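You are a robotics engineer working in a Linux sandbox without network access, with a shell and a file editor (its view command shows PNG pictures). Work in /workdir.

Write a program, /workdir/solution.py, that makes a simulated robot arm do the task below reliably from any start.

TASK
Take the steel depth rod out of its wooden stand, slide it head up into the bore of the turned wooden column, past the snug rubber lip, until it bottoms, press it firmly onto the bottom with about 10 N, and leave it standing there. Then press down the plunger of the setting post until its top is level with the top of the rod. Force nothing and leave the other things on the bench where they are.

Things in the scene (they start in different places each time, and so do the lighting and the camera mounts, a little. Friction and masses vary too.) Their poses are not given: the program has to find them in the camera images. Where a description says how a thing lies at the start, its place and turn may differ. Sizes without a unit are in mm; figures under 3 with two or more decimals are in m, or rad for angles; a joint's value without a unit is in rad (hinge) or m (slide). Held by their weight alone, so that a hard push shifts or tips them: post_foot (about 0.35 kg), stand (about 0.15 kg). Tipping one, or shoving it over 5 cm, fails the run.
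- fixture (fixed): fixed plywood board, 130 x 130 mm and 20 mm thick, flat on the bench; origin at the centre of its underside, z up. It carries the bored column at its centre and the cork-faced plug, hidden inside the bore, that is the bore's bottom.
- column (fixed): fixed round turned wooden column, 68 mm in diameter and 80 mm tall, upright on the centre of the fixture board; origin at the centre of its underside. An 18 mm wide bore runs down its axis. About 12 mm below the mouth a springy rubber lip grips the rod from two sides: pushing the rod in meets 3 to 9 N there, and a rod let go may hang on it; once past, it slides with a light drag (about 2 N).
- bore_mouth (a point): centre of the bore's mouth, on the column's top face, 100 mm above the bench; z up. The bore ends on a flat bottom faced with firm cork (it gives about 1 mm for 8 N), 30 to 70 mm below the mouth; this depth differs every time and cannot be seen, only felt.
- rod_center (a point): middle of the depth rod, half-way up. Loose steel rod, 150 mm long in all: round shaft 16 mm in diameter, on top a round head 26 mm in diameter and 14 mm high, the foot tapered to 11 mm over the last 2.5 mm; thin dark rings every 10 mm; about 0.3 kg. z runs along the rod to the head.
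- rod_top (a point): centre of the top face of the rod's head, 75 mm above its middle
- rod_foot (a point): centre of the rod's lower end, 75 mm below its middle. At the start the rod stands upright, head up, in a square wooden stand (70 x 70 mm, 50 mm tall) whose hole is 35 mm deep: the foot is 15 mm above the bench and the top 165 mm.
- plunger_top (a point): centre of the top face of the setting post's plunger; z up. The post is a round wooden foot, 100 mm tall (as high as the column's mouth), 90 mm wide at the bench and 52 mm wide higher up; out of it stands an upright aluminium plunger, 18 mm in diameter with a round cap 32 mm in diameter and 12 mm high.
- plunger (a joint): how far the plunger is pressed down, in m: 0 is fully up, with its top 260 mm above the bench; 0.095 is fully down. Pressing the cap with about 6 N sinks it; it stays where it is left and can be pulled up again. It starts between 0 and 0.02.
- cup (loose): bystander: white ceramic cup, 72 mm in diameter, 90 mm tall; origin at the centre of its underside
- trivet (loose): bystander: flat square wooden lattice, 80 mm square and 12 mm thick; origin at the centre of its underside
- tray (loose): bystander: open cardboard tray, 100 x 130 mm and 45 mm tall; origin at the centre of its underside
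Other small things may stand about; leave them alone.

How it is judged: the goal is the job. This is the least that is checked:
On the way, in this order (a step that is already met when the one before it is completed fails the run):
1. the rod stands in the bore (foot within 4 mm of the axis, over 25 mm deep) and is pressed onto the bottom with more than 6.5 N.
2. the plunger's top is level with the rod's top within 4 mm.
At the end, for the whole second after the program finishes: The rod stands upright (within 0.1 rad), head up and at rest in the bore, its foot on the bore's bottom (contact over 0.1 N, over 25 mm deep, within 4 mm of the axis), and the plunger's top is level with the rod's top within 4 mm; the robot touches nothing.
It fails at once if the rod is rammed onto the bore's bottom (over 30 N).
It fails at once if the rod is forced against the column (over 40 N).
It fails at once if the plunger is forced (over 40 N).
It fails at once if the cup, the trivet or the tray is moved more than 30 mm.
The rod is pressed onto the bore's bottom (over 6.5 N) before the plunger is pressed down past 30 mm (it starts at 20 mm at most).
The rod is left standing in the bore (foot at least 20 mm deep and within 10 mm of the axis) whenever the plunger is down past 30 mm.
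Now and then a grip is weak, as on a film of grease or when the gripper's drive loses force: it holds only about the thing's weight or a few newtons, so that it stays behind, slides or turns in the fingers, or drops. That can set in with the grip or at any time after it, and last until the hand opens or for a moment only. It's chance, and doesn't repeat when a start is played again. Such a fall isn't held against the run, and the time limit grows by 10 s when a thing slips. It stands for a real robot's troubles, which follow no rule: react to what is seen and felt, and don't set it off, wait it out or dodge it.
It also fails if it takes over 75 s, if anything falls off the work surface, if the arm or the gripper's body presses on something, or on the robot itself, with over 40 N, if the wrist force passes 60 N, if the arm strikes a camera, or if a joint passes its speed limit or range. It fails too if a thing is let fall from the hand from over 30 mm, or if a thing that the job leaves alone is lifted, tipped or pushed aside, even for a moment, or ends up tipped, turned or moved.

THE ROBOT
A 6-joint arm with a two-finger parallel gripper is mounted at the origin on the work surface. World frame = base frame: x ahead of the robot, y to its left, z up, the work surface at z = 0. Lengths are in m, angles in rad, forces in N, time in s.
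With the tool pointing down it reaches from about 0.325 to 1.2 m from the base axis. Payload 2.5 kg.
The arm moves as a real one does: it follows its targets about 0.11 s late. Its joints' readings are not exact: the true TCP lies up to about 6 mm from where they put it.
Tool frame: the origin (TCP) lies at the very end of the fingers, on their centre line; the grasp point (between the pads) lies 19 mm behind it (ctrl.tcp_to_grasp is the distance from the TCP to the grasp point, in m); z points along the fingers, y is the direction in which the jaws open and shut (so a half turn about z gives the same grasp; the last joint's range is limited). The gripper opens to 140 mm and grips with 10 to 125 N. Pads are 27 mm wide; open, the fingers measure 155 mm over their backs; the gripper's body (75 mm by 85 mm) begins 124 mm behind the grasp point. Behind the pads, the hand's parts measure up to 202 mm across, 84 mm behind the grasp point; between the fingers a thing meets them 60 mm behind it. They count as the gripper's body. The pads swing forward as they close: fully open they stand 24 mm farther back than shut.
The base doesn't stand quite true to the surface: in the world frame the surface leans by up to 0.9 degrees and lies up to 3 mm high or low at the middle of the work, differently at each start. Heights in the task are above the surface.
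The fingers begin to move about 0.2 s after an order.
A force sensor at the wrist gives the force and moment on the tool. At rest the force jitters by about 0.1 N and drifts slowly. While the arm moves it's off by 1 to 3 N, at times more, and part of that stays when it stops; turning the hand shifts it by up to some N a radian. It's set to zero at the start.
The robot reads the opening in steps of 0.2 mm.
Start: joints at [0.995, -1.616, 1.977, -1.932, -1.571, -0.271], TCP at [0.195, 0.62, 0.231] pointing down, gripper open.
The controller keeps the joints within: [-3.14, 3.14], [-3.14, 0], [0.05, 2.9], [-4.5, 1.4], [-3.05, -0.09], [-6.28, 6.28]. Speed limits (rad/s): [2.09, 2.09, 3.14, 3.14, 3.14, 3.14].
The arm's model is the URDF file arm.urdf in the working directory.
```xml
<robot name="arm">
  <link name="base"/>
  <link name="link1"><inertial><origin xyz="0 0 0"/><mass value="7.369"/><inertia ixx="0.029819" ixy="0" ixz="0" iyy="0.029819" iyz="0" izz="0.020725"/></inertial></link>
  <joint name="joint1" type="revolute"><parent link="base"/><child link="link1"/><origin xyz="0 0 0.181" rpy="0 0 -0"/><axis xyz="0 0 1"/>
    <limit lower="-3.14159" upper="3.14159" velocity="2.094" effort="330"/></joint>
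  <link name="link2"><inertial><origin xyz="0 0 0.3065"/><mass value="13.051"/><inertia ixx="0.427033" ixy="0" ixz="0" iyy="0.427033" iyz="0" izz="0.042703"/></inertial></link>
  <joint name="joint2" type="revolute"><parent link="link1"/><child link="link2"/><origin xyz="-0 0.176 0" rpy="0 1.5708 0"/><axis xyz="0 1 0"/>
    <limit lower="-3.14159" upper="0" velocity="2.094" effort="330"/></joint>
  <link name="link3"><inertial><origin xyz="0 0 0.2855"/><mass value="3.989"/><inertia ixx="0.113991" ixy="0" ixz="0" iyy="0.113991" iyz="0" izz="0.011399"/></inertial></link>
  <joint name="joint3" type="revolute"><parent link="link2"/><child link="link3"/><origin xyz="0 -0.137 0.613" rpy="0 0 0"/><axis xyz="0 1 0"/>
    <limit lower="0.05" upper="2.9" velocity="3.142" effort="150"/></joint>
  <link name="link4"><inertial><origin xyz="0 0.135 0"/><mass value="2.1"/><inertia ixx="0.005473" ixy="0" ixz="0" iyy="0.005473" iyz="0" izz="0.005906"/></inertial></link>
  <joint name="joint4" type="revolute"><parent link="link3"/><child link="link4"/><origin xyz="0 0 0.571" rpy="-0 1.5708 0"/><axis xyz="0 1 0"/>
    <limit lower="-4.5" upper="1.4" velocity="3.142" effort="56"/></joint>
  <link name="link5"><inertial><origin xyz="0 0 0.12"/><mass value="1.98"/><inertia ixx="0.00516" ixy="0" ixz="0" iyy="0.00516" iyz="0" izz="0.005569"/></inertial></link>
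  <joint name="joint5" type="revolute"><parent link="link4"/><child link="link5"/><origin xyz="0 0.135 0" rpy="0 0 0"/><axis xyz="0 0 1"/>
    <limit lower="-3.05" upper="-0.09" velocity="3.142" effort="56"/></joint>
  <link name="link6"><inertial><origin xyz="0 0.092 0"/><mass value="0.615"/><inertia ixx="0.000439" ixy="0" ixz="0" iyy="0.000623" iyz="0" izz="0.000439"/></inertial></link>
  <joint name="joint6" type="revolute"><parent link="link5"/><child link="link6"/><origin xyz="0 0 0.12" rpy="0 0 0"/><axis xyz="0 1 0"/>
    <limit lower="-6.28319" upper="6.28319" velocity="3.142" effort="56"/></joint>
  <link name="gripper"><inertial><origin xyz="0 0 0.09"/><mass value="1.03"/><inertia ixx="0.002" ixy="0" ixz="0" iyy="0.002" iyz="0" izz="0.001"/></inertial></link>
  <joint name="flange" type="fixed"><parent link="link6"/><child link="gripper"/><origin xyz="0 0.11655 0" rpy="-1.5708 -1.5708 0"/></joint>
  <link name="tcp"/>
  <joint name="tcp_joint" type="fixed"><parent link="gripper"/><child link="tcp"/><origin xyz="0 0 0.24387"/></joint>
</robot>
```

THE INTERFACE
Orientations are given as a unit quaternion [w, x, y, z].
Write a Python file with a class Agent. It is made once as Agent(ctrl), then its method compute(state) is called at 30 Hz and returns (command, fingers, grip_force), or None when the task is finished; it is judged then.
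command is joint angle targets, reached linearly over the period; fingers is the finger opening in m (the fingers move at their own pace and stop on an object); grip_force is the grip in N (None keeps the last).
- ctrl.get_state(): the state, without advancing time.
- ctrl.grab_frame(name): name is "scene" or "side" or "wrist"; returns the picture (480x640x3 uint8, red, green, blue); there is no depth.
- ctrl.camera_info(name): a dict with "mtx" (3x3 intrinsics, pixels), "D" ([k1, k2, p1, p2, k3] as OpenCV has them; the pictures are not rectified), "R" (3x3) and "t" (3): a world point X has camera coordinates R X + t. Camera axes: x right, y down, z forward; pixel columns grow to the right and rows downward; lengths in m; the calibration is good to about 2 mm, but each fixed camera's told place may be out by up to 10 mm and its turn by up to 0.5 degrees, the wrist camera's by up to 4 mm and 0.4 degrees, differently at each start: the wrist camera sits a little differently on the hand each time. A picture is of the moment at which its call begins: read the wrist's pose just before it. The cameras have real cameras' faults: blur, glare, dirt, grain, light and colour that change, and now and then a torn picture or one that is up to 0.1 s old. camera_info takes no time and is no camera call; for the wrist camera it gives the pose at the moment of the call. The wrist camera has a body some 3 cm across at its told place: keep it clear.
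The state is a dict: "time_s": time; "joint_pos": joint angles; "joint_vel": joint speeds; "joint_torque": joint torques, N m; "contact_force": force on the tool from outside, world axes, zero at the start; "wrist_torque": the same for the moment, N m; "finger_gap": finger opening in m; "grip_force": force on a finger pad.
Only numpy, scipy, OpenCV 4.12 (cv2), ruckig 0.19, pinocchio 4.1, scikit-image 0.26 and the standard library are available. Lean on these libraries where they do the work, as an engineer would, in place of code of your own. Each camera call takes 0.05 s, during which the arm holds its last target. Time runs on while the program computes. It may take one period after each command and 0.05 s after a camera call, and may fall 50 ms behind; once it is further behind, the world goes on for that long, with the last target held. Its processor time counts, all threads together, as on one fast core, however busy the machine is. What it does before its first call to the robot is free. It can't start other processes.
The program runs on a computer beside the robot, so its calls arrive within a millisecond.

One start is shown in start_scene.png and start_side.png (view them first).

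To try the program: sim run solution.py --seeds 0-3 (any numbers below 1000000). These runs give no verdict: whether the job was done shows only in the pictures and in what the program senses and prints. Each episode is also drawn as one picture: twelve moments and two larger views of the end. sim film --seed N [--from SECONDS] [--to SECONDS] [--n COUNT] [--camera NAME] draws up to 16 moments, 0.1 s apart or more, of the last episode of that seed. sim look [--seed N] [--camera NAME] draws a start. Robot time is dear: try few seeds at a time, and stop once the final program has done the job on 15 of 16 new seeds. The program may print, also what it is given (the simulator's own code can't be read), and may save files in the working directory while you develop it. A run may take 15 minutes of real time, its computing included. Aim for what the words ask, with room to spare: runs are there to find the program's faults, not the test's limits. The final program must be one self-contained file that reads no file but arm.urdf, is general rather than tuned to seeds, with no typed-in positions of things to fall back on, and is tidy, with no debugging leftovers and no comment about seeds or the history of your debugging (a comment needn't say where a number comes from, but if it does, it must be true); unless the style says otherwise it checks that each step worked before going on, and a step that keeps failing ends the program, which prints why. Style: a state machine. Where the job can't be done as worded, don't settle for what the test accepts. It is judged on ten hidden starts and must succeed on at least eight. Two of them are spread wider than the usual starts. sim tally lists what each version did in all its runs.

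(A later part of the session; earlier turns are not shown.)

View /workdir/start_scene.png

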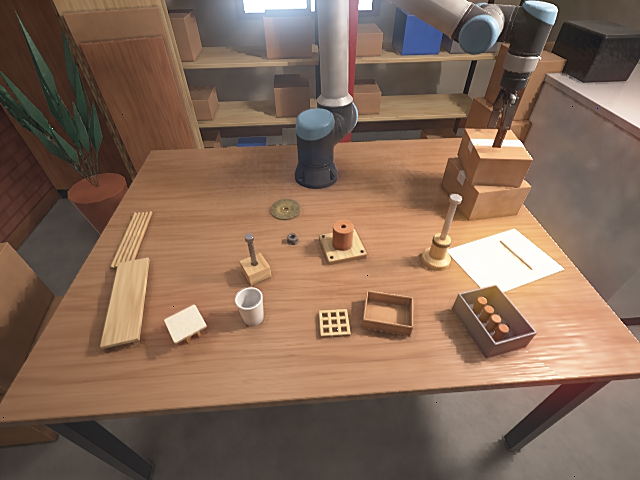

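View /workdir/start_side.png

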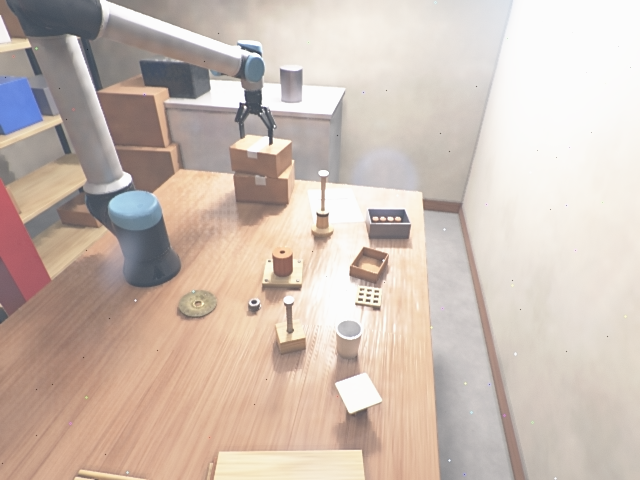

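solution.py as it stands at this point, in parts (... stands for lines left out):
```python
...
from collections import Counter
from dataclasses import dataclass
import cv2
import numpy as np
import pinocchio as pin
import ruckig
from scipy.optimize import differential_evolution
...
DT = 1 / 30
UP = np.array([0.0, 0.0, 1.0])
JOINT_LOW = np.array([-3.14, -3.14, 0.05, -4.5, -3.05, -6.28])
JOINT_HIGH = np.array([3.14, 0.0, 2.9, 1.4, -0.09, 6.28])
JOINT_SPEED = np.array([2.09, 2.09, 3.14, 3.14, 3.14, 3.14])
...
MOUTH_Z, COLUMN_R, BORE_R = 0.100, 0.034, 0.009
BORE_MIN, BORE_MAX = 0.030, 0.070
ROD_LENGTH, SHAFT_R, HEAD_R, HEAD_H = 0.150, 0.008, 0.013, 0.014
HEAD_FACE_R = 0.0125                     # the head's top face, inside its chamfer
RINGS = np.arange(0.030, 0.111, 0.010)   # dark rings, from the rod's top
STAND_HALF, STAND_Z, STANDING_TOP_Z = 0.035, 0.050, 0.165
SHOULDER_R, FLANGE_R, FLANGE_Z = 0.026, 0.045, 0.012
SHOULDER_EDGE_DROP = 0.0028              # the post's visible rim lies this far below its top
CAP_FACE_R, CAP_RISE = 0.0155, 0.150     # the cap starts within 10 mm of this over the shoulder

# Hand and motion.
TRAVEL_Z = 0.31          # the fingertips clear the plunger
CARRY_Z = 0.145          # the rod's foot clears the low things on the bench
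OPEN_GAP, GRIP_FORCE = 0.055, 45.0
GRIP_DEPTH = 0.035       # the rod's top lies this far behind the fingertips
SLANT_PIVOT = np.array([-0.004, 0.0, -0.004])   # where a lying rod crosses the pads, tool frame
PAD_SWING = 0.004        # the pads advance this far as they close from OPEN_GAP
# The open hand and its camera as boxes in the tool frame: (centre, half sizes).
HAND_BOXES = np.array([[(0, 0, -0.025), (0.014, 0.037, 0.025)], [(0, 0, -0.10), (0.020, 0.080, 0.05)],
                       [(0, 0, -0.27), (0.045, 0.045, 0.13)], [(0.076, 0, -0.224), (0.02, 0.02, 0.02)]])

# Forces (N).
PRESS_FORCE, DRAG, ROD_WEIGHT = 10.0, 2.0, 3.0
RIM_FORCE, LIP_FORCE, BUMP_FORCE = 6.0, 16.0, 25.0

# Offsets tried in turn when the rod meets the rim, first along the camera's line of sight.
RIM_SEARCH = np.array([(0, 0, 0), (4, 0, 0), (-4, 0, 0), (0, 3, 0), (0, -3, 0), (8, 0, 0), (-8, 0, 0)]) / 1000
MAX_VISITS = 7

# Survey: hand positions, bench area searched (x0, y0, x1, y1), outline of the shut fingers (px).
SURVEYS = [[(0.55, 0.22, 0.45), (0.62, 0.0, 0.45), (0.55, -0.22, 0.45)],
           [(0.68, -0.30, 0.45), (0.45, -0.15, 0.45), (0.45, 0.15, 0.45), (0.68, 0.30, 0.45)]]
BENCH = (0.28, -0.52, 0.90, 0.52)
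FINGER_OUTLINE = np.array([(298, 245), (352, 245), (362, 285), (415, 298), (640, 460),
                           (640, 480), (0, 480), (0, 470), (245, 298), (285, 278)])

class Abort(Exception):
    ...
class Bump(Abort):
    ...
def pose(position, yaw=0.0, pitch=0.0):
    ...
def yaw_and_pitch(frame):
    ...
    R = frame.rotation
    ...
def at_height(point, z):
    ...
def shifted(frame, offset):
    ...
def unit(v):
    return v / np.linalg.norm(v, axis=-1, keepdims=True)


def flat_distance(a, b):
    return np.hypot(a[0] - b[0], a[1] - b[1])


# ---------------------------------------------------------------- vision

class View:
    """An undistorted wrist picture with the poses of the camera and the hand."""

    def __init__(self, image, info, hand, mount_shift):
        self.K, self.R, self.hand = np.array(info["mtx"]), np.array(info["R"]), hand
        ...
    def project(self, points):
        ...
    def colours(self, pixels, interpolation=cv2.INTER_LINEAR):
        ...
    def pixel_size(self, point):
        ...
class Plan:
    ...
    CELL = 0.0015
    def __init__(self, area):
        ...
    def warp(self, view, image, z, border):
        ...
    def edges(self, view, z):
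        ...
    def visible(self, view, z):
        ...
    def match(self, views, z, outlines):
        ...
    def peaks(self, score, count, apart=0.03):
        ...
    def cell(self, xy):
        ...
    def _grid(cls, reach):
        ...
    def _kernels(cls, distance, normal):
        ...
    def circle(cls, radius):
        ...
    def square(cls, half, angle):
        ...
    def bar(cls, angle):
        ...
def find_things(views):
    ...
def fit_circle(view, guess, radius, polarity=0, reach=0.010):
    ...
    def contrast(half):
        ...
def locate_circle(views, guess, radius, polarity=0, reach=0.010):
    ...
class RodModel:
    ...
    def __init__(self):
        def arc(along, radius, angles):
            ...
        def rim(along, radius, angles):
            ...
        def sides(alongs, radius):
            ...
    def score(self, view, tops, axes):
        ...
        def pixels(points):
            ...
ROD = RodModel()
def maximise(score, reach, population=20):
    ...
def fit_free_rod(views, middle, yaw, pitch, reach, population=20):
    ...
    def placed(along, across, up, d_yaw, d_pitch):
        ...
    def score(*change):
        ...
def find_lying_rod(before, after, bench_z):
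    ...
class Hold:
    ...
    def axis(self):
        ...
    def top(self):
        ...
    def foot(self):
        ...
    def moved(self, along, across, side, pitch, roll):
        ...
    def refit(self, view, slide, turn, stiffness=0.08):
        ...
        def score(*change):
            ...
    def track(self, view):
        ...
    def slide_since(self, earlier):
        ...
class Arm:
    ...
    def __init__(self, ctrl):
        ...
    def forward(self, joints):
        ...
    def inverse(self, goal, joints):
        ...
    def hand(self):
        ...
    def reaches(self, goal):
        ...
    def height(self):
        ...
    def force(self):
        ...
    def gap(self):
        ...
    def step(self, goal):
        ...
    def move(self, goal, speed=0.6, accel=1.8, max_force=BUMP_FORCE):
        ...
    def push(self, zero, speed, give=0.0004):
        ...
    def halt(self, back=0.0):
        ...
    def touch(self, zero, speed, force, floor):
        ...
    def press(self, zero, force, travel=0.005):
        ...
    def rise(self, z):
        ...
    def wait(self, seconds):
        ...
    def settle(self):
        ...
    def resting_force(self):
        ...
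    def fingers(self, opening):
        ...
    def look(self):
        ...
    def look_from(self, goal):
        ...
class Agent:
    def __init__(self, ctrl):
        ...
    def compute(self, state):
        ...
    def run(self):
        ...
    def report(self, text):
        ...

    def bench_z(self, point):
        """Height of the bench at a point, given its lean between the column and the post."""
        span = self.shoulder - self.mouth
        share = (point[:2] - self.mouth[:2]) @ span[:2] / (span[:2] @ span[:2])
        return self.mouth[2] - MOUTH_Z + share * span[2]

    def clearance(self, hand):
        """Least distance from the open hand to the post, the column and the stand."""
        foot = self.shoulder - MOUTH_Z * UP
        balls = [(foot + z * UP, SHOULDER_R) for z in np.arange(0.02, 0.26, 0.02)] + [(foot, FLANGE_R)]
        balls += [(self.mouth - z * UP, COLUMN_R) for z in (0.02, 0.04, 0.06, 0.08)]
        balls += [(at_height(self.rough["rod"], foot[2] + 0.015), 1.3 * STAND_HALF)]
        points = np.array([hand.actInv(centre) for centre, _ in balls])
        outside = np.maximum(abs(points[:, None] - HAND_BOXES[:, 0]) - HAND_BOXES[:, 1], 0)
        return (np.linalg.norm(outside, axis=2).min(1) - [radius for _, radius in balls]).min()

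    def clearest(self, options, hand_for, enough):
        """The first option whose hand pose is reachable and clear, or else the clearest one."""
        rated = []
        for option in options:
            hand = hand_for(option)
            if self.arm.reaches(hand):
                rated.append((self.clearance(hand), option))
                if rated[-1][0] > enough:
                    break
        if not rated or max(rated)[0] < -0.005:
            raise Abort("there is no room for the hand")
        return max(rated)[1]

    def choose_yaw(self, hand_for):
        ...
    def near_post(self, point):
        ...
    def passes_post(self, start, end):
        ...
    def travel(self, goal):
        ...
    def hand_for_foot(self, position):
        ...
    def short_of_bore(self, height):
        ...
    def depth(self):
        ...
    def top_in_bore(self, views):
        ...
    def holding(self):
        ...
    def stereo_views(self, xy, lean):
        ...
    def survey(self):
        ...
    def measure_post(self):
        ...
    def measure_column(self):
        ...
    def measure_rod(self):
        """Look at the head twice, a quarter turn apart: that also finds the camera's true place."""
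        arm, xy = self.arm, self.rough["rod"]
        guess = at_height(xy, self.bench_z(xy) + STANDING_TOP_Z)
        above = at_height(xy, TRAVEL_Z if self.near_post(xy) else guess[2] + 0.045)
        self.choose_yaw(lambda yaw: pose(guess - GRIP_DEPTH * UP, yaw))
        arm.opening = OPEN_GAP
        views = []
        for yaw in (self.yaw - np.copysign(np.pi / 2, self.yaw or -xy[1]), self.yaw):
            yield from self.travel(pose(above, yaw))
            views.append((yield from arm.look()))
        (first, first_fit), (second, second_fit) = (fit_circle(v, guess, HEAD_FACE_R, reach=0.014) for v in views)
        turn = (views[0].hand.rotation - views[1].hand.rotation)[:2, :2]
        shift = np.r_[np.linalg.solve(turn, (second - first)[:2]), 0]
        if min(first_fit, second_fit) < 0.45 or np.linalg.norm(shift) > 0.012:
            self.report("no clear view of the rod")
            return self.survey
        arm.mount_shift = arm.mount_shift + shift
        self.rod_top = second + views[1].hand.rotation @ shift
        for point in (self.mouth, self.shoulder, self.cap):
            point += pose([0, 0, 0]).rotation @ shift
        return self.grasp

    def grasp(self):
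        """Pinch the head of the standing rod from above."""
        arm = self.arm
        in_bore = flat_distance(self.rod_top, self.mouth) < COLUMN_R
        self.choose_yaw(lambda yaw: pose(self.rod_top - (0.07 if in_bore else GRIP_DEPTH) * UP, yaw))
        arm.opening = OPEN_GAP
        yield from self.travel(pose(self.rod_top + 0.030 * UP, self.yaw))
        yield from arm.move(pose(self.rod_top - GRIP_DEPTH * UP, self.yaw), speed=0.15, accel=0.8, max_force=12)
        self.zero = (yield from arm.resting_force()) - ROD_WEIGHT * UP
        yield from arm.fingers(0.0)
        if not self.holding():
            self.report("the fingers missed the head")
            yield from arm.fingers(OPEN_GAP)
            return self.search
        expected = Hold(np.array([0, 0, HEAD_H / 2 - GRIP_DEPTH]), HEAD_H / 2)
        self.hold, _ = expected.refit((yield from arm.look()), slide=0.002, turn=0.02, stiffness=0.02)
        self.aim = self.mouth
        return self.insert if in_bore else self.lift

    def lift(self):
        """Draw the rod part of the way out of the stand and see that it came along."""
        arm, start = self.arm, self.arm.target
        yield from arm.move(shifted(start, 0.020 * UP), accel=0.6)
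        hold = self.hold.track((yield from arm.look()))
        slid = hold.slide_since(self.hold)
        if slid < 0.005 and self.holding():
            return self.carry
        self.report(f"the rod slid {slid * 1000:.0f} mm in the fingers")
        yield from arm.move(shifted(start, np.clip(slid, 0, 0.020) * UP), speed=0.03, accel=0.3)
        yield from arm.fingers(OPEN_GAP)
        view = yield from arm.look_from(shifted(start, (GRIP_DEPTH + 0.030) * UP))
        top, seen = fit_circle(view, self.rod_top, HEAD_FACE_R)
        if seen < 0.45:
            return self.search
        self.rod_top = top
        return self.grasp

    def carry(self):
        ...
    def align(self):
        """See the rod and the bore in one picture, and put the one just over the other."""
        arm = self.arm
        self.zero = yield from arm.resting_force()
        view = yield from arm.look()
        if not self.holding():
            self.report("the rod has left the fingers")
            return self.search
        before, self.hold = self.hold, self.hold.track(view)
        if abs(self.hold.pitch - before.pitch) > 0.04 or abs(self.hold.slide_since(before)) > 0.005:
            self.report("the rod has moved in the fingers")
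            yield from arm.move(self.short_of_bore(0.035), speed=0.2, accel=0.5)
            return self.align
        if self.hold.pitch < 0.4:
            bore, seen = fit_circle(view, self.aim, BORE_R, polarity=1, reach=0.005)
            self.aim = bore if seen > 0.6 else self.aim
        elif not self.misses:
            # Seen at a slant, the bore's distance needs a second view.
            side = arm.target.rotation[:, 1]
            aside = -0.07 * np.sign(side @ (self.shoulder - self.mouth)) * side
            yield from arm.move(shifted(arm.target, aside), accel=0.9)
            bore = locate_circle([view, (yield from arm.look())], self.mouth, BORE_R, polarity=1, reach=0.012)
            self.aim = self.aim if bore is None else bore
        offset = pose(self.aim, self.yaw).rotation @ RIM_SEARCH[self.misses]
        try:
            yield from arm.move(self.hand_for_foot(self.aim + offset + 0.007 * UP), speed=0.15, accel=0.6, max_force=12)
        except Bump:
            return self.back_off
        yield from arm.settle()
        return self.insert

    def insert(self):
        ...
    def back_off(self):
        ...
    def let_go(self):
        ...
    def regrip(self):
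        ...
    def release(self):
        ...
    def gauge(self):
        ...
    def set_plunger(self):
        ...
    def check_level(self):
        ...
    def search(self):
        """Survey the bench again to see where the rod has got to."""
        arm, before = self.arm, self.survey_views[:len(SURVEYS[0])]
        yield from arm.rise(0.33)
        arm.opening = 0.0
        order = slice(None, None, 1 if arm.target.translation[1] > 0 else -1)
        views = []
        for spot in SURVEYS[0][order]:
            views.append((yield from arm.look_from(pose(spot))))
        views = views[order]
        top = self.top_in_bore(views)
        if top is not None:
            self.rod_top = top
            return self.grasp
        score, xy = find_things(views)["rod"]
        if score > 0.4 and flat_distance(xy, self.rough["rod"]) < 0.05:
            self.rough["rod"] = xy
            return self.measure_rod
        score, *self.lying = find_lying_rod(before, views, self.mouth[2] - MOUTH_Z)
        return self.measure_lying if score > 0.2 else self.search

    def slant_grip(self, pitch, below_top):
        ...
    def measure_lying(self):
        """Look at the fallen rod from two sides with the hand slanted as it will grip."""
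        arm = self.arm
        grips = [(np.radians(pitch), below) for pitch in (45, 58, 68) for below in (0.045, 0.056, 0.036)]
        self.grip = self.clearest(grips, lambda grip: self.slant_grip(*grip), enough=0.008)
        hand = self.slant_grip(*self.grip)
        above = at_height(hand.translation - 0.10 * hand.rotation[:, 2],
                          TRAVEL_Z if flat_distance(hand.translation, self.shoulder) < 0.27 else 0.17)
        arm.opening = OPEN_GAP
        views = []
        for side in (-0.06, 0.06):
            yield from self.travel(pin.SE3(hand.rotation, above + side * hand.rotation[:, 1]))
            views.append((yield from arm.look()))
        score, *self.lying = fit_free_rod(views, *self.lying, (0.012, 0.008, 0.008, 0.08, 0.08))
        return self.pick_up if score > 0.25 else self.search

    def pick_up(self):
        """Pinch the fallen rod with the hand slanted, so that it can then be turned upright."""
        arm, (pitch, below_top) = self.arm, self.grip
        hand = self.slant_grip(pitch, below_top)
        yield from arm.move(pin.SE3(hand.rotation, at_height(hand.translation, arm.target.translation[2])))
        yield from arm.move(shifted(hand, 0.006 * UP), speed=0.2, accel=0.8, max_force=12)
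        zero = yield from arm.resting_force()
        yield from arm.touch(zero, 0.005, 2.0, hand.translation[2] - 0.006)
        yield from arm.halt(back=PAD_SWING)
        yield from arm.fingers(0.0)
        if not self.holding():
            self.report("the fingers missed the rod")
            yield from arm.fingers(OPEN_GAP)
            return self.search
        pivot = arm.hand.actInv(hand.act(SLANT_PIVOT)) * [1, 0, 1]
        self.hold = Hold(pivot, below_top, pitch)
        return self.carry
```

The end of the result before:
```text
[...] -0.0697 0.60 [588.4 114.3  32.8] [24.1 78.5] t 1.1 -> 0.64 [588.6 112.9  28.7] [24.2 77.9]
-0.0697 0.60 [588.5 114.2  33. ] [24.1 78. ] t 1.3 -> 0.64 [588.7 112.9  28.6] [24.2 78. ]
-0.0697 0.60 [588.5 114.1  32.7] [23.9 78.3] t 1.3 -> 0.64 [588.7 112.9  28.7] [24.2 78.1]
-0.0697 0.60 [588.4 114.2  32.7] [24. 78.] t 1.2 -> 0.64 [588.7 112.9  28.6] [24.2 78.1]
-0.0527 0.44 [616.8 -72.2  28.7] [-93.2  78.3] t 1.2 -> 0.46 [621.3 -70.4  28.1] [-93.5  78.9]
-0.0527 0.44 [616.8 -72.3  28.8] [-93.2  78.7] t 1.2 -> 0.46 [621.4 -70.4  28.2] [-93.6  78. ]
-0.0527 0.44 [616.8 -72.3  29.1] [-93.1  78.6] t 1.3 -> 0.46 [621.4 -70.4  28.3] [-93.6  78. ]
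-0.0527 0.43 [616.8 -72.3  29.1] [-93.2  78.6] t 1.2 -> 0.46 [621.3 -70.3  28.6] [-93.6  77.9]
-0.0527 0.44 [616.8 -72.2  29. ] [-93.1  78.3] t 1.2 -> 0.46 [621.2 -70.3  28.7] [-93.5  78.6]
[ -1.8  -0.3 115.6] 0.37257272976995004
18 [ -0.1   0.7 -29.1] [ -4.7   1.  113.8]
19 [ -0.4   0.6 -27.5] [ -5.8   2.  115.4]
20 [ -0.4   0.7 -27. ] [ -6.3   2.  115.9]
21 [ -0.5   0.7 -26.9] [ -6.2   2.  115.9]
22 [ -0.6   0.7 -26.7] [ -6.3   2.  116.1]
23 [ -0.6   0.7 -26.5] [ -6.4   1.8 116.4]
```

```bash
cd /workdir; cat dev/ed.py - > dev/e2.py <<'E'
between('    def clearance','    def clearest','''    def clearance(self, hand):
        """Least distance from the open hand to the post, the column and the stand (< 0 inside)."""
        stand = at_height(self.rough["rod"], self.bench_z(self.rough["rod"]) + STAND_Z)
        points = np.vstack([cylinder(self.cap, CAP_FACE_R, 0.16), cylinder(self.shoulder, SHOULDER_R, MOUTH_Z),
                            cylinder(self.shoulder + (FLANGE_Z - MOUTH_Z) * UP, FLANGE_R, FLANGE_Z),
                            cylinder(self.mouth, COLUMN_R, MOUTH_Z), cylinder(stand, 1.3 * STAND_HALF, STAND_Z)])
        local = (points - hand.translation) @ hand.rotation
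        outside = abs(local[:, None] - HAND_BOXES[:, 0]) - HAND_BOXES[:, 1]
        return (np.linalg.norm(np.maximum(outside, 0), axis=2) + np.minimum(outside.max(2), 0)).min()

''')
rep('''# ---------------------------------------------------------------- vision''','''def cylinder(top, radius, height):
    """Points on the side of an upright cylinder."""
    angle, drop = np.meshgrid(np.linspace(0, 2 * np.pi, 16, endpoint=False), np.arange(0, height, 0.01))
    return top + np.stack([radius * np.cos(angle), radius * np.sin(angle), -drop], -1).reshape(-1, 3)


# ---------------------------------------------------------------- vision''')
rep("max(rated)[0] < -0.005","max(rated)[0] < -0.003")
rep("if min(first_fit, second_fit) < 0.45 or","if min(first_fit, second_fit) < HEAD_SEEN or")
rep("MAX_VISITS = 7\n","MAX_VISITS = 7\nHEAD_SEEN = 0.35         # share of the head's rim that must be seen\n")
rep("slide=0.002, turn=0.02, stiffness=0.02","slide=0.002, turn=0.05, stiffness=0.02")
rep('''        if slid < 0.005 and self.holding():
            return self.carry
''','''        if slid < 0.005 and self.holding():
            self.hold = hold
            return self.carry
''')
between("        view = yield from arm.look_from(shifted(start, (GRIP_DEPTH","    def carry",'''        yield from arm.rise(self.rod_top[2] + 0.030)
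        return self.sight_rod

    def sight_rod(self):
        """Find the head again once the rod is back in its stand."""
        self.arm.opening = OPEN_GAP
        yield from self.travel(pose(self.rod_top + 0.030 * UP, self.yaw))
        top, seen = fit_circle((yield from self.arm.look()), self.rod_top, HEAD_FACE_R)
        if seen < HEAD_SEEN:
            return self.search
        self.rod_top = top
        return self.grasp

''')
rep('''        if abs(self.hold.pitch - before.pitch) > 0.04 or abs(self.hold.slide_since(before)) > 0.005:
            self.report("the rod has moved in the fingers")
''','''        if abs(self.hold.slide_since(before)) > 0.005:
            self.report("the rod has slid in the fingers")
        if abs(self.hold.pitch - before.pitch) > 0.04:
            self.report("the rod has turned in the fingers")
''')
rep('''            self.rough["rod"] = xy
            return self.measure_rod
''','''            self.rough["rod"], self.rod_top = xy, at_height(xy, self.bench_z(xy) + STANDING_TOP_Z)
            self.choose_yaw(lambda yaw: pose(self.rod_top, yaw))
            return self.sight_rod
''')
rep("self.measure_lying if score > 0.2 else","self.measure_lying if score > 0.28 else")
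between("        grips = [(np.radians","    def pick_up",'''        grips = [grip for grip in SLANT_GRIPS if grip != self.grip]
        self.grip = self.clearest(grips, lambda grip: self.slant_grip(*grip), enough=0.010)
        hand = self.slant_grip(*self.grip)
        stations = [shifted(hand, hand.rotation @ [-0.02, side, -0.19]) for side in (-0.055, 0.055)]
        if self.passes_post(stations[0].translation, stations[1].translation):
            stations = [pin.SE3(hand.rotation, at_height(s.translation, TRAVEL_Z)) for s in stations]
        arm.opening = SLANT_GAP
        views = []
        for station in stations:
            yield from self.travel(station)
            views.append((yield from arm.look()))
        score, *self.lying = fit_free_rod(views, *self.lying, (0.012, 0.008, 0.008, 0.08, 0.08), population=40)
        return self.pick_up if score > 0.32 else self.search

''')
rep('''        yield from arm.move(pin.SE3(hand.rotation, at_height(hand.translation, arm.target.translation[2])))
        yield from arm.move(shifted(hand, 0.006 * UP), speed=0.2, accel=0.8, max_force=12)
        zero = yield from arm.resting_force()
        yield from arm.touch(zero, 0.005, 2.0, hand.translation[2] - 0.006)
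''','''        yield from arm.move(pin.SE3(hand.rotation, at_height(hand.translation, arm.target.translation[2])))
        yield from arm.move(shifted(hand, 0.024 * UP), speed=0.25, accel=0.8, max_force=12)
        zero = yield from arm.resting_force()
        if not (yield from arm.touch(zero, 0.012, 2.0, hand.translation[2] + 0.005)):
            yield from arm.touch(zero, 0.006, 2.0, hand.translation[2] - 0.005)
''')
rep('''PAD_SWING = 0.004        # the pads advance this far as they close from OPEN_GAP
''','''SLANT_GAP = 0.042        # opening with which a lying rod is approached
PAD_SWING = 0.003        # room left for the pads to advance as they close from that
# Ways to pinch a lying rod, best first: its pitch in the hand, distance from its top.
SLANT_GRIPS = [(np.radians(pitch), below) for pitch in (45, 58, 68) for below in (0.045, 0.055, 0.036)]
''')
save()
E
python3 dev/e2.py; python3 - <<'E'
import pickle,numpy as np
np.set_printoptions(precision=2,suppress=True)
L=pickle.load(open('/workdir/dev/data/run_-0.0278.pkl','rb'))['log']; m=(L[:,0]>15.1)&(L[:,0]<16.3); print(np.c_[L[m,0],L[m,9],L[m,13]*1e3,L[m,14]][::3])
E
cat solution.py dev/tail.txt dev/drop.txt > dev/d.py; sim run dev/d.py --seeds 6-10 | grep -v circles
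```

```text
[[15.11 -0.07 49.02  0.  ]
 [15.21  8.06 24.73 22.4 ]
 [15.31  2.05 23.87 43.94]
 [15.41  1.94 23.87 43.96]
 [15.66  0.49 25.37  7.69]
 [15.76 -0.59 25.37  7.62]
 [15.86 -0.94 25.37  7.38]
 [15.96 -0.42 25.37  6.72]
 [16.06  0.04 25.37  6.01]
 [16.16 -0.43 25.37  6.91]
 [16.26 -0.94 25.37  7.5 ]]
seed 6: stopped at 24.42 s: the program stopped with an error, or used up its computing time (24.42 s, 1.13 s of it while the program computed)
  peaks (forces smoothed over 0.04 s; joint_speed as a share of its limit): {'wrist_N': 4.77, 'joint_speed': 0.63}
  printed:
    Traceback (most recent call last):
      File "/workdir/dev/d.py", line 1121, in compute
        r=_B.compute(s,st)
      File "/workdir/dev/d.py", line 1104, in compute
        r=_A.compute(s,st); a=s.arm
      File "/workdir/dev/d.py", line 638, in compute
        next(self.machine)
        ~~~~^^^^^^^^^^^^^^
      File "/workdir/dev/d.py", line 651, in run
        state = yield from state()
                ^^^^^^^^^^^^^^^^^^
      File "/workdir/dev/d.py", line 1039, in search
        score, *self.lying = find_lying_rod(before, views, self.mouth[2] - MOUTH_Z)
                             ~~~~~~~~~~~~~~^^^^^^^^^^^^^^^^^^^^^^^^^^^^^^^^^^^^^^^^
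      File "/workdir/dev/d.py", line 389, in find_lying_rod
        _, *rough = fit_free_rod([nearest], at_height(xy, z + 0.005), yaw, np.pi / 2,
                    ~~~~~~~~~~~~^^^^^^^^^^^^^^^^^^^^^^^^^^^^^^^^^^^^^^^^^^^^^^^^^^^^^
    TypeError: fit_free_rod() got an unexpected keyword argument 'population'
      0.0 s  survey
          {'column': (0.46, array([464.5,  51.5])), 'post': (0.44, array([ 404.5, -227.5])), 'rod': (0.59, array([685., 170.]))}
      4.8 s  measure_post
      8.2 s  measure_column
     10.8 s  measure_rod
     14.2 s  grasp
          refit#9 0.002 pivot [ -0.2   0.2 -26.3] foot [ -1.2  -0.2 116.7] pitch -0.4 q 0.65
     16.4 s  lift
          refit#10 0.003 pivot [ -0.2  -0.2 -24.8] foot [ -1.9   0.2 118.2] pitch -0.7 q 0.65
          refit#10 0.035 pivot [ -0.4  -0.1 -24.4] foot [ -1.9   0.2 118.6] pitch -0.6 q 0.65
     17.2 s  carry
     19.6 s  align
     20.1 s  the rod has left the fingers
     20.1 s  search
          free#14 q 0.22 [470.1  52.8 146.5] yaw 0.1 pitch 0.1
          {'column': (0.4, array([467.5,  56. ])), 'post': (0.44, array([ 406. , -227.5])), 'rod': (0.4, array([808., -43.]))}
seed 7: stopped at 29.50 s: the program stopped with an error, or used up its computing time (29.5 s, 1.33 s of it while the program computed)
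  peaks (forces smoothed over 0.04 s; joint_speed as a share of its limit): {'wrist_N': 5.05, 'joint_speed': 0.63}
  printed:
    Traceback (most recent call last):
      File "/workdir/dev/d.py", line 1121, in compute
        r=_B.compute(s,st)
      File "/workdir/dev/d.py", line 1104, in compute
        r=_A.compute(s,st); a=s.arm
      File "/workdir/dev/d.py", line 638, in compute
        next(self.machine)
        ~~~~^^^^^^^^^^^^^^
      File "/workdir/dev/d.py", line 651, in run
        state = yield from state()
                ^^^^^^^^^^^^^^^^^^
      File "/workdir/dev/d.py", line 1039, in search
        score, *self.lying = find_lying_rod(before, views, self.mouth[2] - MOUTH_Z)
                             ~~~~~~~~~~~~~~^^^^^^^^^^^^^^^^^^^^^^^^^^^^^^^^^^^^^^^^
      File "/workdir/dev/d.py", line 389, in find_lying_rod
        _, *rough = fit_free_rod([nearest], at_height(xy, z + 0.005), yaw, np.pi / 2,
                    ~~~~~~~~~~~~^^^^^^^^^^^^^^^^^^^^^^^^^^^^^^^^^^^^^^^^^^^^^^^^^^^^^
    TypeError: fit_free_rod() got an unexpected keyword argument 'population'
      0.0 s  survey
          {'column': (0.61, array([629.5,  38. ])), 'post': (0.5, array([607. , 249.5])), 'rod': (0.61, array([ 598. , -347.5]))}
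      4.8 s  measure_post
      8.5 s  measure_column
     11.0 s  measure_rod
     14.3 s  grasp
          refit#9 0.002 pivot [  0.5  -0.3 -26.9] foot [  0.6  -0.8 116.1] pitch 0.0 q 0.60
     16.5 s  lift
          refit#10 0.003 pivot [  0.6   0.3 -27.4] foot [  0.1  -0.9 115.6] pitch -0.2 q 0.42
          refit#10 0.035 pivot [ 0.5 -0.1 -7.9] foot [  0.3  -1.  135.1] pitch -0.1 q 0.54
     17.4 s  the rod slid 19 mm in the fingers
     18.9 s  sight_rod
     19.1 s  grasp
          refit#12 0.002 pivot [  0.2  -0.2 -26.3] foot [  0.1  -1.1 116.7] pitch -0.1 q 0.57
     21.1 s  lift
          refit#13 0.003 pivot [  0.3  -0.3 -26.5] foot [  0.3  -0.7 116.5] pitch 0.0 q 0.66
          refit#13 0.035 pivot [  0.1  -0.4 -26.2] foot [  0.4  -0.7 116.8] pitch 0.1 q 0.66
     22.0 s  carry
     24.6 s  align
     25.1 s  the rod has left the fingers
     25.1 s  search
          free#17 q 0.20 [632.1  36.  144.2] yaw -0.1 pitch 0.6
          {'column': (0.62, array([631. ,  36.5])), 'post': (0.5, array([608.5, 248. ])), 'rod': (0.23, array([325. , -56.5]))}
seed 8: stopped at 24.07 s: the program stopped with an error, or used up its computing time (24.07 s, 1.18 s of it while the program computed)
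  peaks (forces smoothed over 0.04 s; joint_speed as a share of its limit): {'wrist_N': 4.43, 'joint_speed': 0.63}
  printed:
    Traceback (most recent call last):
      File "/workdir/dev/d.py", line 1121, in compute
        r=_B.compute(s,st)
      File "/workdir/dev/d.py", line 1104, in compute
        r=_A.compute(s,st); a=s.arm
      File "/workdir/dev/d.py", line 638, in compute
        next(self.machine)
        ~~~~^^^^^^^^^^^^^^
      File "/workdir/dev/d.py", line 651, in run
        state = yield from state()
                ^^^^^^^^^^^^^^^^^^
      File "/workdir/dev/d.py", line 1039, in search
        score, *self.lying = find_lying_rod(before, views, self.mouth[2] - MOUTH_Z)
                             ~~~~~~~~~~~~~~^^^^^^^^^^^^^^^^^^^^^^^^^^^^^^^^^^^^^^^^
      File "/workdir/dev/d.py", line 389, in find_lying_rod
        _, *rough = fit_free_rod([nearest], at_height(xy, z + 0.005), yaw, np.pi / 2,
                    ~~~~~~~~~~~~^^^^^^^^^^^^^^^^^^^^^^^^^^^^^^^^^^^^^^^^^^^^^^^^^^^^^
    TypeError: fit_free_rod() got an unexpected keyword argument 'population'
      0.0 s  survey
          {'column': (0.68, array([505., 104.])), 'post': (0.53, array([ 520. , -209.5])), 'rod': (0.68, array([376. , 387.5]))}
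      4.8 s  measure_post
      8.2 s  measure_column
     10.4 s  measure_rod
     13.7 s  grasp
          refit#9 0.002 pivot [ -0.4  -0.2 -26.7] foot [  0.1   0.4 116.3] pitch 0.2 q 0.59
     15.9 s  lift
          refit#10 0.003 pivot [ -0.2  -0.  -26.9] foot [ -0.4  -0.  116.1] pitch -0.1 q 0.61
          refit#10 0.035 pivot [ -0.2   0.  -27. ] foot [ -0.3  -0.1 116. ] pitch -0.1 q 0.61
     16.8 s  carry
     19.3 s  align
     19.7 s  the rod has left the fingers
     19.7 s  search
          free#14 q 0.20 [509.5 102.9 123.1] yaw 0.2 pitch -0.3
          {'column': (0.68, array([508. , 102.5])), 'post': (0.54, array([ 523., -211.])), 'rod': (0.19, array([760. , 345.5]))}
seed 9: stopped at 23.77 s: the program stopped with an error, or used up its computing time (23.77 s, 1.26 s of it while the program computed)
  peaks (forces smoothed over 0.04 s; joint_speed as a share of its limit): {'wrist_N': 4.55, 'joint_speed': 0.63}
  printed:
    Traceback (most recent call last):
      File "/workdir/dev/d.py", line 1121, in compute
        r=_B.compute(s,st)
      File "/workdir/dev/d.py", line 1104, in compute
        r=_A.compute(s,st); a=s.arm
      File "/workdir/dev/d.py", line 638, in compute
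        next(self.machine)
        ~~~~^^^^^^^^^^^^^^
      File "/workdir/dev/d.py", line 651, in run
        state = yield from state()
                ^^^^^^^^^^^^^^^^^^
      File "/workdir/dev/d.py", line 1039, in search
        score, *self.lying = find_lying_rod(before, views, self.mouth[2] - MOUTH_Z)
                             ~~~~~~~~~~~~~~^^^^^^^^^^^^^^^^^^^^^^^^^^^^^^^^^^^^^^^^
      File "/workdir/dev/d.py", line 389, in find_lying_rod
        _, *rough = fit_free_rod([nearest], at_height(xy, z + 0.005), yaw, np.pi / 2,
                    ~~~~~~~~~~~~^^^^^^^^^^^^^^^^^^^^^^^^^^^^^^^^^^^^^^^^^^^^^^^^^^^^^
    TypeError: fit_free_rod() got an unexpected keyword argument 'population'
      0.0 s  survey
          {'column': (0.61, array([604.,  47.])), 'post': (0.51, array([ 548.5, -182.5])), 'rod': (0.55, array([488.5, 222.5]))}
      4.8 s  measure_post
      8.2 s  measure_column
     10.3 s  measure_rod
     13.7 s  grasp
          refit#9 0.002 pivot [ -0.5   0.3 -27.9] foot [ -0.5  -0.1 115.1] pitch 0.0 q 0.49
     15.9 s  lift
          refit#10 0.003 pivot [ -0.5   0.1 -27.6] foot [ -1.1   1.  115.4] pitch -0.2 q 0.50
          refit#10 0.035 pivot [ -0.5   0.1 -27.6] foot [ -1.    1.  115.4] pitch -0.2 q 0.50
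     16.7 s  carry
     18.9 s  align
     19.4 s  the rod has left the fingers
     19.4 s  search
          free#14 q 0.20 [604.8  48.  117.8] yaw 0.3 pitch 0.5
          {'column': (0.6, array([604. ,  48.5])), 'post': (0.51, array([ 550., -181.])), 'rod': (0.21, array([323.5, -55. ]))}
seed 10: ran (54.58 s, 2.46 s of it while the program computed)
  peaks (forces smoothed over 0.04 s; joint_speed as a share of its limit): {'wrist_N': 9.73, 'joint_speed': 0.63}
  printed:
      0.0 s  survey
          {'column': (0.66, array([524.5,  65. ])), 'post': (0.47, array([503.5, 368. ])), 'rod': (0.66, array([ 625. , -131.5]))}
      4.8 s  measure_post
      8.7 s  measure_column
     11.3 s  measure_rod
     14.6 s  grasp
          refit#9 0.002 pivot [  0.    0.8 -26.9] foot [ -1.6  -0.  116.1] pitch -0.6 q 0.63
     16.8 s  lift
          refit#10 0.003 pivot [ -0.1   0.9 -26.2] foot [ -1.6  -0.  116.8] pitch -0.6 q 0.66
          refit#10 0.035 pivot [ -0.1   0.9 -26.1] foot [ -1.7  -0.1 116.9] pitch -0.6 q 0.66
     17.7 s  carry
     19.9 s  align
     20.4 s  the rod has left the fingers
     20.4 s  search
          free#14 q 0.19 [529.1  60.3 110.8] yaw -0.0 pitch -0.4
          {'column': (0.66, array([526. ,  60.5])), 'post': (0.47, array([506.5, 363.5])), 'rod': (0.67, array([ 629.5, -134.5]))}
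     24.6 s  sight_rod
     27.1 s  grasp
          refit#16 0.002 pivot [ -0.4   0.9 -26.6] foot [ -2.1   0.1 116.4] pitch -0.7 q 0.61
     29.1 s  lift
          refit#17 0.003 pivot [ -0.5   0.9 -26.4] foot [ -1.9   0.  116.6] pitch -0.6 q 0.65
          refit#17 0.035 pivot [ -0.5   0.9 -26.5] foot [ -1.8   0.  116.5] pitch -0.5 q 0.65
     30.0 s  carry
     32.2 s  align
          refit#18 0.003 pivot [ -0.7   0.9 -26.2] foot [ -1.7  -0.2 116.7] pitch -0.4 q 0.65
          refit#18 0.035 pivot [ -0.7   0.9 -26.3] foot [ -1.6  -0.1 116.7] pitch -0.4 q 0.65
     33.7 s  insert
     40.4 s  bottom felt 56 mm down
     40.4 s  release
     41.8 s  gauge
     45.2 s  the rod's top is 97.1 mm above the mouth
     45.2 s  set_plunger
     51.0 s  check_level
     52.5 s  the plunger is +0.5 mm from level
     53.3 s  done
    mouth [528.6  59.9 105.9] shoulder [509.8 360.3 107.9] cap [510.4 359.1 205.5] shift [2.7 4.1 0. ]
seed 6 drawn, picture: /workdir/pics/film_27_6.png
seed 7 drawn, picture: /workdir/pics/film_27_7.png
seed 8 drawn, picture: /workdir/pics/film_27_8.png
seed 9 drawn, picture: /workdir/pics/film_27_9.png
seed 10 drawn, picture: /workdir/pics/film_27_10.png
5 run
```

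```bash
cd /workdir; sed -i 's/def fit_free_rod(v,\*a):/def fit_free_rod(v,*a,**k):/; s/r=_ff(v,\*a);/r=_ff(v,*a,**k);/' dev/tail.txt; wc -l solution.py; grep -c '' dev/tail.txt
cat > dev/t3.py <<'E'
import sys,pickle,glob,time; sys.path.insert(0,'.')
from solution import *
np.set_printoptions(precision=0,suppress=True)
def V(s): return View(s['img'],s['info'],pin.SE3(s['T']),np.zeros(3))
for f in sorted(glob.glob('dev/data/run*')):
    views=[V(s) for s in pickle.load(open(f,'rb'))['shots'][:3]]
    plan=Plan(BENCH); head,=plan.match(views, STANDING_TOP_Z, [Plan.circle(HEAD_R)])
    squares = [Plan.square(STAND_HALF, a) for a in np.radians(np.arange(0, 90, 5))]
    print(f[-11:-4],end=' ')
    for score, xy in plan.peaks(head, 4):
        fits = np.array(Plan(np.r_[xy - 0.06, xy + 0.06]).match(views, STAND_Z, squares)); m= fits.shape[1] // 2
        c,r=plan.cell(xy); vs=[v for v in views if plan.visible(v,.165)[r,c]>.5] or views
        t=time.time(); q=fit_free_rod(vs,at_height(xy,.095),0,0,(.004,.004,.012,.01,.01),8)[0]
        print(xy*1e3,'h%.2f s%.2f m%.2f'%(score,fits[:, m - 2:m + 3, m - 2:m + 3].max(),q),end=' | ')
    rim, bore, sh = plan.match(views, MOUTH_Z,[Plan.circle(r) for r in (COLUMN_R, BORE_R, SHOULDER_R)]); fl, = plan.match(views, FLANGE_Z, [Plan.circle(FLANGE_R)])
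    print('col',*['%.2f'%p[0] for p in plan.peaks(np.sqrt(rim*bore),2)],'post',*['%.2f'%p[0] for p in plan.peaks(np.sqrt(sh*fl),2)])
E
OMP_NUM_THREADS=1 python3 dev/t3.py
cat solution.py dev/tail.txt dev/drop.txt > dev/d.py; sim run dev/d.py --seeds 6-9 | grep -v -e circles -e "0.003 pivot" -e "'column'"
```

```text
1083 solution.py
30
-0.0278 [634. 220.] h0.65 s0.71 m0.32 | [805. 355.] h0.46 s0.03 m0.23 | [775. 352.] h0.38 s0.03 m0.22 | [732. 342.] h0.34 s0.04 m0.21 | col 0.68 0.34 post 0.56 0.31
-0.0354 [469. 347.] h0.63 s0.60 m0.40 | [805. 359.] h0.46 s0.04 m0.25 | [730. 347.] h0.40 s0.04 m0.24 | [760. 352.] h0.34 s0.04 m0.24 | col 0.57 0.33 post 0.58 0.30
-0.0382 [513. 328.] h0.45 s0.63 m0.30 | [810. 355.] h0.43 s0.08 m0.23 | [800.  -7.] h0.36 s0.25 m0.37 | [805. -49.] h0.34 s0.46 m0.33 | col 0.63 0.31 post 0.56 0.28
-0.0483 [804. 362.] h0.50 s0.04 m0.28 | [560. 233.] h0.41 s0.59 m0.39 | [751. 352.] h0.41 s0.11 m0.25 | [721. 347.] h0.34 s0.06 m0.27 | col 0.54 0.31 post 0.54 0.30
-0.0527 [ 598. -348.] h0.61 s0.61 m0.35 | [802. 361.] h0.45 s0.03 m0.23 | [724. 346.] h0.36 s0.06 m0.24 | [324. -55.] h0.34 s0.14 m0.20 | col 0.61 0.33 post 0.50 0.29
-0.0636 [ 526. -277.] h0.62 s0.56 m0.40 | [804. 356.] h0.49 s0.04 m0.24 | [730. 344.] h0.38 s0.06 m0.24 | [ 732. -190.] h0.35 s0.14 m0.20 | col 0.63 0.33 post 0.55 0.34
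-0.0683 [ 625. -132.] h0.64 s0.68 m0.36 | [804. 361.] h0.45 s0.05 m0.26 | [724. 347.] h0.40 s0.03 m0.25 | [756. 353.] h0.39 s0.07 m0.25 | col 0.66 0.32 post 0.47 0.33
-0.0697 [685. 170.] h0.53 s0.66 m0.43 | [804. 359.] h0.42 s0.03 m0.27 | [ 446. -130.] h0.42 s0.08 m0.22 | [805. -44.] h0.40 s0.42 m0.35 | col 0.46 0.33 post 0.44 0.31
-0.0830 [ 446. -325.] h0.63 s0.43 m0.33 | [802. 356.] h0.39 s0.02 m0.22 | [808. -79.] h0.38 s0.11 m0.33 | [844. -64.] h0.36 s0.57 m0.35 | col 0.61 0.42 post 0.53 0.35
seed 6: ran (65.43 s, 4.92 s of it while the program computed)
  peaks (forces smoothed over 0.04 s; joint_speed as a share of its limit): {'wrist_N': 9.66, 'joint_speed': 0.63}
  printed:
      0.0 s  survey
      4.8 s  measure_post
      8.2 s  measure_column
     10.8 s  measure_rod
     14.2 s  grasp
          refit#9 0.002 pivot [  0.3  -0.3 -26.1] foot [ -1.8   0.1 116.9] pitch -0.9 q 0.66
     16.4 s  lift
          refit#10 0.035 pivot [  0.3  -0.3 -26.5] foot [ -1.1   0.3 116.5] pitch -0.6 q 0.63
     17.2 s  carry
     19.6 s  align
     20.0 s  the rod has left the fingers
     20.0 s  search
          free#14 q 0.23 [470.2  52.7 146.9] yaw 0.1 pitch 0.1
          free#14 q 0.28 [727.3 207.6  30.6] yaw 125.5 pitch 89.5
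          free#14 q 0.20 [730.4 209.2  29.7] yaw 124.4 pitch 82.7
          free#14 q 0.31 [743.1 169.5  28.8] yaw -52.9 pitch 90.5
          free#14 q 0.24 [745.1 172.7  40.7] yaw -51.5 pitch 74.0
          free#14 q 0.48 [600.8 117.6  30.7] yaw 18.8 pitch 89.7
          free#14 q 0.60 [600.1 116.8  32.3] yaw 20.1 pitch 78.3
          free#14 q 0.39 [608.9 123.4  28.9] yaw -157.3 pitch 90.4
          free#14 q 0.45 [600.  116.7  33.5] yaw -159.9 pitch 101.1
     24.3 s  measure_lying
          free#16 q 0.53 [600.7 116.4  25.1] yaw 19.9 pitch 78.6
     30.9 s  pick_up
     37.2 s  carry
     40.3 s  align
          refit#17 0.035 pivot [-1.4 -0.2 -3.9] foot [74.6  0.  68.6] pitch 46.3 q 0.55
     43.2 s  insert
     49.0 s  bottom felt 47 mm down
     49.0 s  release
     51.2 s  gauge
     55.2 s  the rod's top is 102.5 mm above the mouth
     55.2 s  set_plunger
     61.8 s  check_level
     63.4 s  the plunger is +0.5 mm from level
     64.1 s  done
    mouth [471.1  51.6 111.7] shoulder [ 413.3 -218.7  112.6] cap [ 415.1 -218.7  215.6] shift [ 1.9 -0.8  0. ]
seed 7: ran (64.12 s, 3.63 s of it while the program computed)
  peaks (forces smoothed over 0.04 s; joint_speed as a share of its limit): {'wrist_N': 9.77, 'joint_speed': 0.82}
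  printed:
      0.0 s  survey
      4.8 s  measure_post
      8.4 s  measure_column
     10.9 s  measure_rod
     14.2 s  grasp
          refit#9 0.002 pivot [  0.2  -0.3 -26.2] foot [  0.6  -0.8 116.8] pitch 0.2 q 0.59
     16.4 s  lift
          refit#10 0.035 pivot [  0.2  -0.3 -26.4] foot [  0.7  -0.7 116.6] pitch 0.2 q 0.66
     17.2 s  carry
     19.9 s  align
     20.3 s  the rod has left the fingers
     20.3 s  search
          free#14 q 0.20 [632.3  35.9 143.9] yaw -0.4 pitch 0.5
          free#14 q 0.43 [564.3 -99.7  26.1] yaw 98.1 pitch 90.5
          free#14 q 0.41 [563.9 -97.8  18.4] yaw 97.0 pitch 96.3
          free#14 q 0.52 [ 564.5 -100.1   26. ] yaw -81.4 pitch 90.5
          free#14 q 0.50 [563.9 -98.4  17.9] yaw -82.3 pitch 87.6
     24.6 s  measure_lying
          free#16 q 0.62 [567.6 -97.   13.8] yaw -82.6 pitch 87.7
     29.9 s  pick_up
     36.0 s  carry
     39.9 s  align
          refit#17 0.035 pivot [-3.1 -0.2 -5.1] foot [95.7 -0.5 30.6] pitch 70.1 q 0.55
     42.7 s  insert
     48.1 s  bottom felt 39 mm down
     48.1 s  release
     50.5 s  gauge
     54.5 s  the rod's top is 109.2 mm above the mouth
     54.5 s  set_plunger
     60.6 s  check_level
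     62.0 s  the plunger is +0.7 mm from level
     62.8 s  done
    mouth [633.5  36.4 108.8] shoulder [611.  245.9 111.3] cap [610.4 244.7 221.2] shift [1.9 1.  0. ]
seed 8: ran (66.38 s, 3.7 s of it while the program computed)
  peaks (forces smoothed over 0.04 s; joint_speed as a share of its limit): {'wrist_N': 9.92, 'joint_speed': 0.75}
  printed:
      0.0 s  survey
      4.8 s  measure_post
      8.1 s  measure_column
     10.4 s  measure_rod
     13.7 s  grasp
          refit#9 0.002 pivot [ -0.4  -0.2 -26.6] foot [ -0.    0.4 116.4] pitch 0.1 q 0.59
     15.9 s  lift
          refit#10 0.035 pivot [ -0.2  -0.  -26.8] foot [ -0.3   0.  116.2] pitch -0.0 q 0.62
     16.8 s  carry
     19.2 s  align
     19.7 s  the rod has left the fingers
     19.7 s  search
          free#14 q 0.19 [509.8 102.9 123.2] yaw 0.4 pitch -0.6
          free#14 q 0.62 [542.8 -22.4  24.3] yaw 113.3 pitch 90.2
          free#14 q 0.54 [542.8 -22.   28.6] yaw 111.4 pitch 98.3
          free#14 q 0.53 [543.  -22.6  24.9] yaw -66.1 pitch 90.5
          free#14 q 0.46 [547.  -31.4  26.7] yaw -67.5 pitch 84.7
     23.9 s  measure_lying
          free#16 q 0.44 [543.9 -21.9  25.4] yaw 111.7 pitch 98.7
     29.0 s  pick_up
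     35.8 s  carry
     39.5 s  align
          refit#17 0.035 pivot [-1.4 -0.1 -4.7] foot [85.7  0.3 54. ] pitch 56.0 q 0.66
     42.2 s  insert
     49.6 s  bottom felt 68 mm down
     49.6 s  release
     51.9 s  gauge
     55.6 s  the rod's top is 81.8 mm above the mouth
     55.6 s  set_plunger
     62.7 s  check_level
     64.2 s  the plunger is +0.6 mm from level
     65.1 s  done
    mouth [509.4 102.  105.9] shoulder [ 526.8 -209.5  107.2] cap [ 527.6 -208.3  189.6] shift [3.1 1.3 0. ]
seed 9: ran (89.51 s, 6.44 s of it while the program computed)
  peaks (forces smoothed over 0.04 s; joint_speed as a share of its limit): {'wrist_N': 9.62, 'joint_speed': 0.74}
  printed:
      0.0 s  survey
      4.8 s  measure_post
      8.1 s  measure_column
     10.2 s  measure_rod
     13.5 s  grasp
          refit#9 0.002 pivot [ -0.2   0.  -28.3] foot [ -0.2   0.2 114.7] pitch -0.0 q 0.52
     15.8 s  lift
          refit#10 0.035 pivot [-0.2 -0.  -8.6] foot [ -0.   -0.1 134.4] pitch 0.1 q 0.47
     16.6 s  the rod slid 20 mm in the fingers
     18.1 s  sight_rod
     18.3 s  grasp
          refit#12 0.002 pivot [ -1.    0.4 -27.5] foot [ -0.8  -0.3 115.5] pitch 0.1 q 0.49
     20.3 s  lift
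          refit#13 0.035 pivot [ -1.    0.1 -26.9] foot [ -0.9   0.7 116.1] pitch 0.0 q 0.55
     21.1 s  carry
     23.4 s  align
     23.8 s  the rod has left the fingers
     23.8 s  search
          free#17 q 0.20 [604.8  48.  117.5] yaw -0.2 pitch 0.5
          free#17 q 0.51 [677.  -55.7  23.7] yaw 134.5 pitch 89.6
          free#17 q 0.51 [676.5 -55.7  28.4] yaw 132.7 pitch 97.1
          free#17 q 0.50 [677.2 -56.3  22.9] yaw -47.5 pitch 90.4
          free#17 q 0.45 [677.2 -56.3  26.8] yaw -47.8 pitch 88.5
     28.0 s  measure_lying
          free#19 q 0.58 [677.  -54.7  26.4] yaw 132.6 pitch 95.9
     34.4 s  pick_up
     40.4 s  carry
     41.5 s  align
     42.0 s  the rod has left the fingers
     42.0 s  search
          free#23 q 0.20 [604.8  47.9 117.8] yaw -0.4 pitch 0.5
          free#23 q 0.51 [675.8 -56.7  23.3] yaw 133.3 pitch 89.5
          free#23 q 0.51 [675.6 -56.4  27.7] yaw 132.6 pitch 97.4
          free#23 q 0.50 [676.  -56.8  24.5] yaw -47.5 pitch 89.9
          free#23 q 0.45 [675.8 -56.8  27.2] yaw -46.7 pitch 84.7
     47.2 s  measure_lying
          free#25 q 0.60 [675.9 -55.4  26.2] yaw 132.5 pitch 96.1
     53.0 s  pick_up
     59.1 s  carry
     62.9 s  align
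          refit#26 0.035 pivot [-2.9 -0.3 -5.6] foot [64.8  0.4 61.1] pitch 45.4 q 0.45
     65.6 s  insert
     73.1 s  bottom felt 70 mm down
     73.1 s  release
     75.3 s  gauge
     79.3 s  the rod's top is 78.3 mm above the mouth
     79.3 s  set_plunger
     85.8 s  check_level
     87.4 s  the plunger is +0.6 mm from level
     88.2 s  done
    mouth [604.8  48.3 105.6] shoulder [ 551.2 -178.5  108.2] cap [ 551.5 -177.5  187. ] shift [ 1.  -1.4  0. ]
seed 6 drawn, picture: /workdir/pics/film_31_6.png
seed 7 drawn, picture: /workdir/pics/film_31_7.png
seed 8 drawn, picture: /workdir/pics/film_31_8.png
seed 9 drawn, picture: /workdir/pics/film_31_9.png
4 run
```

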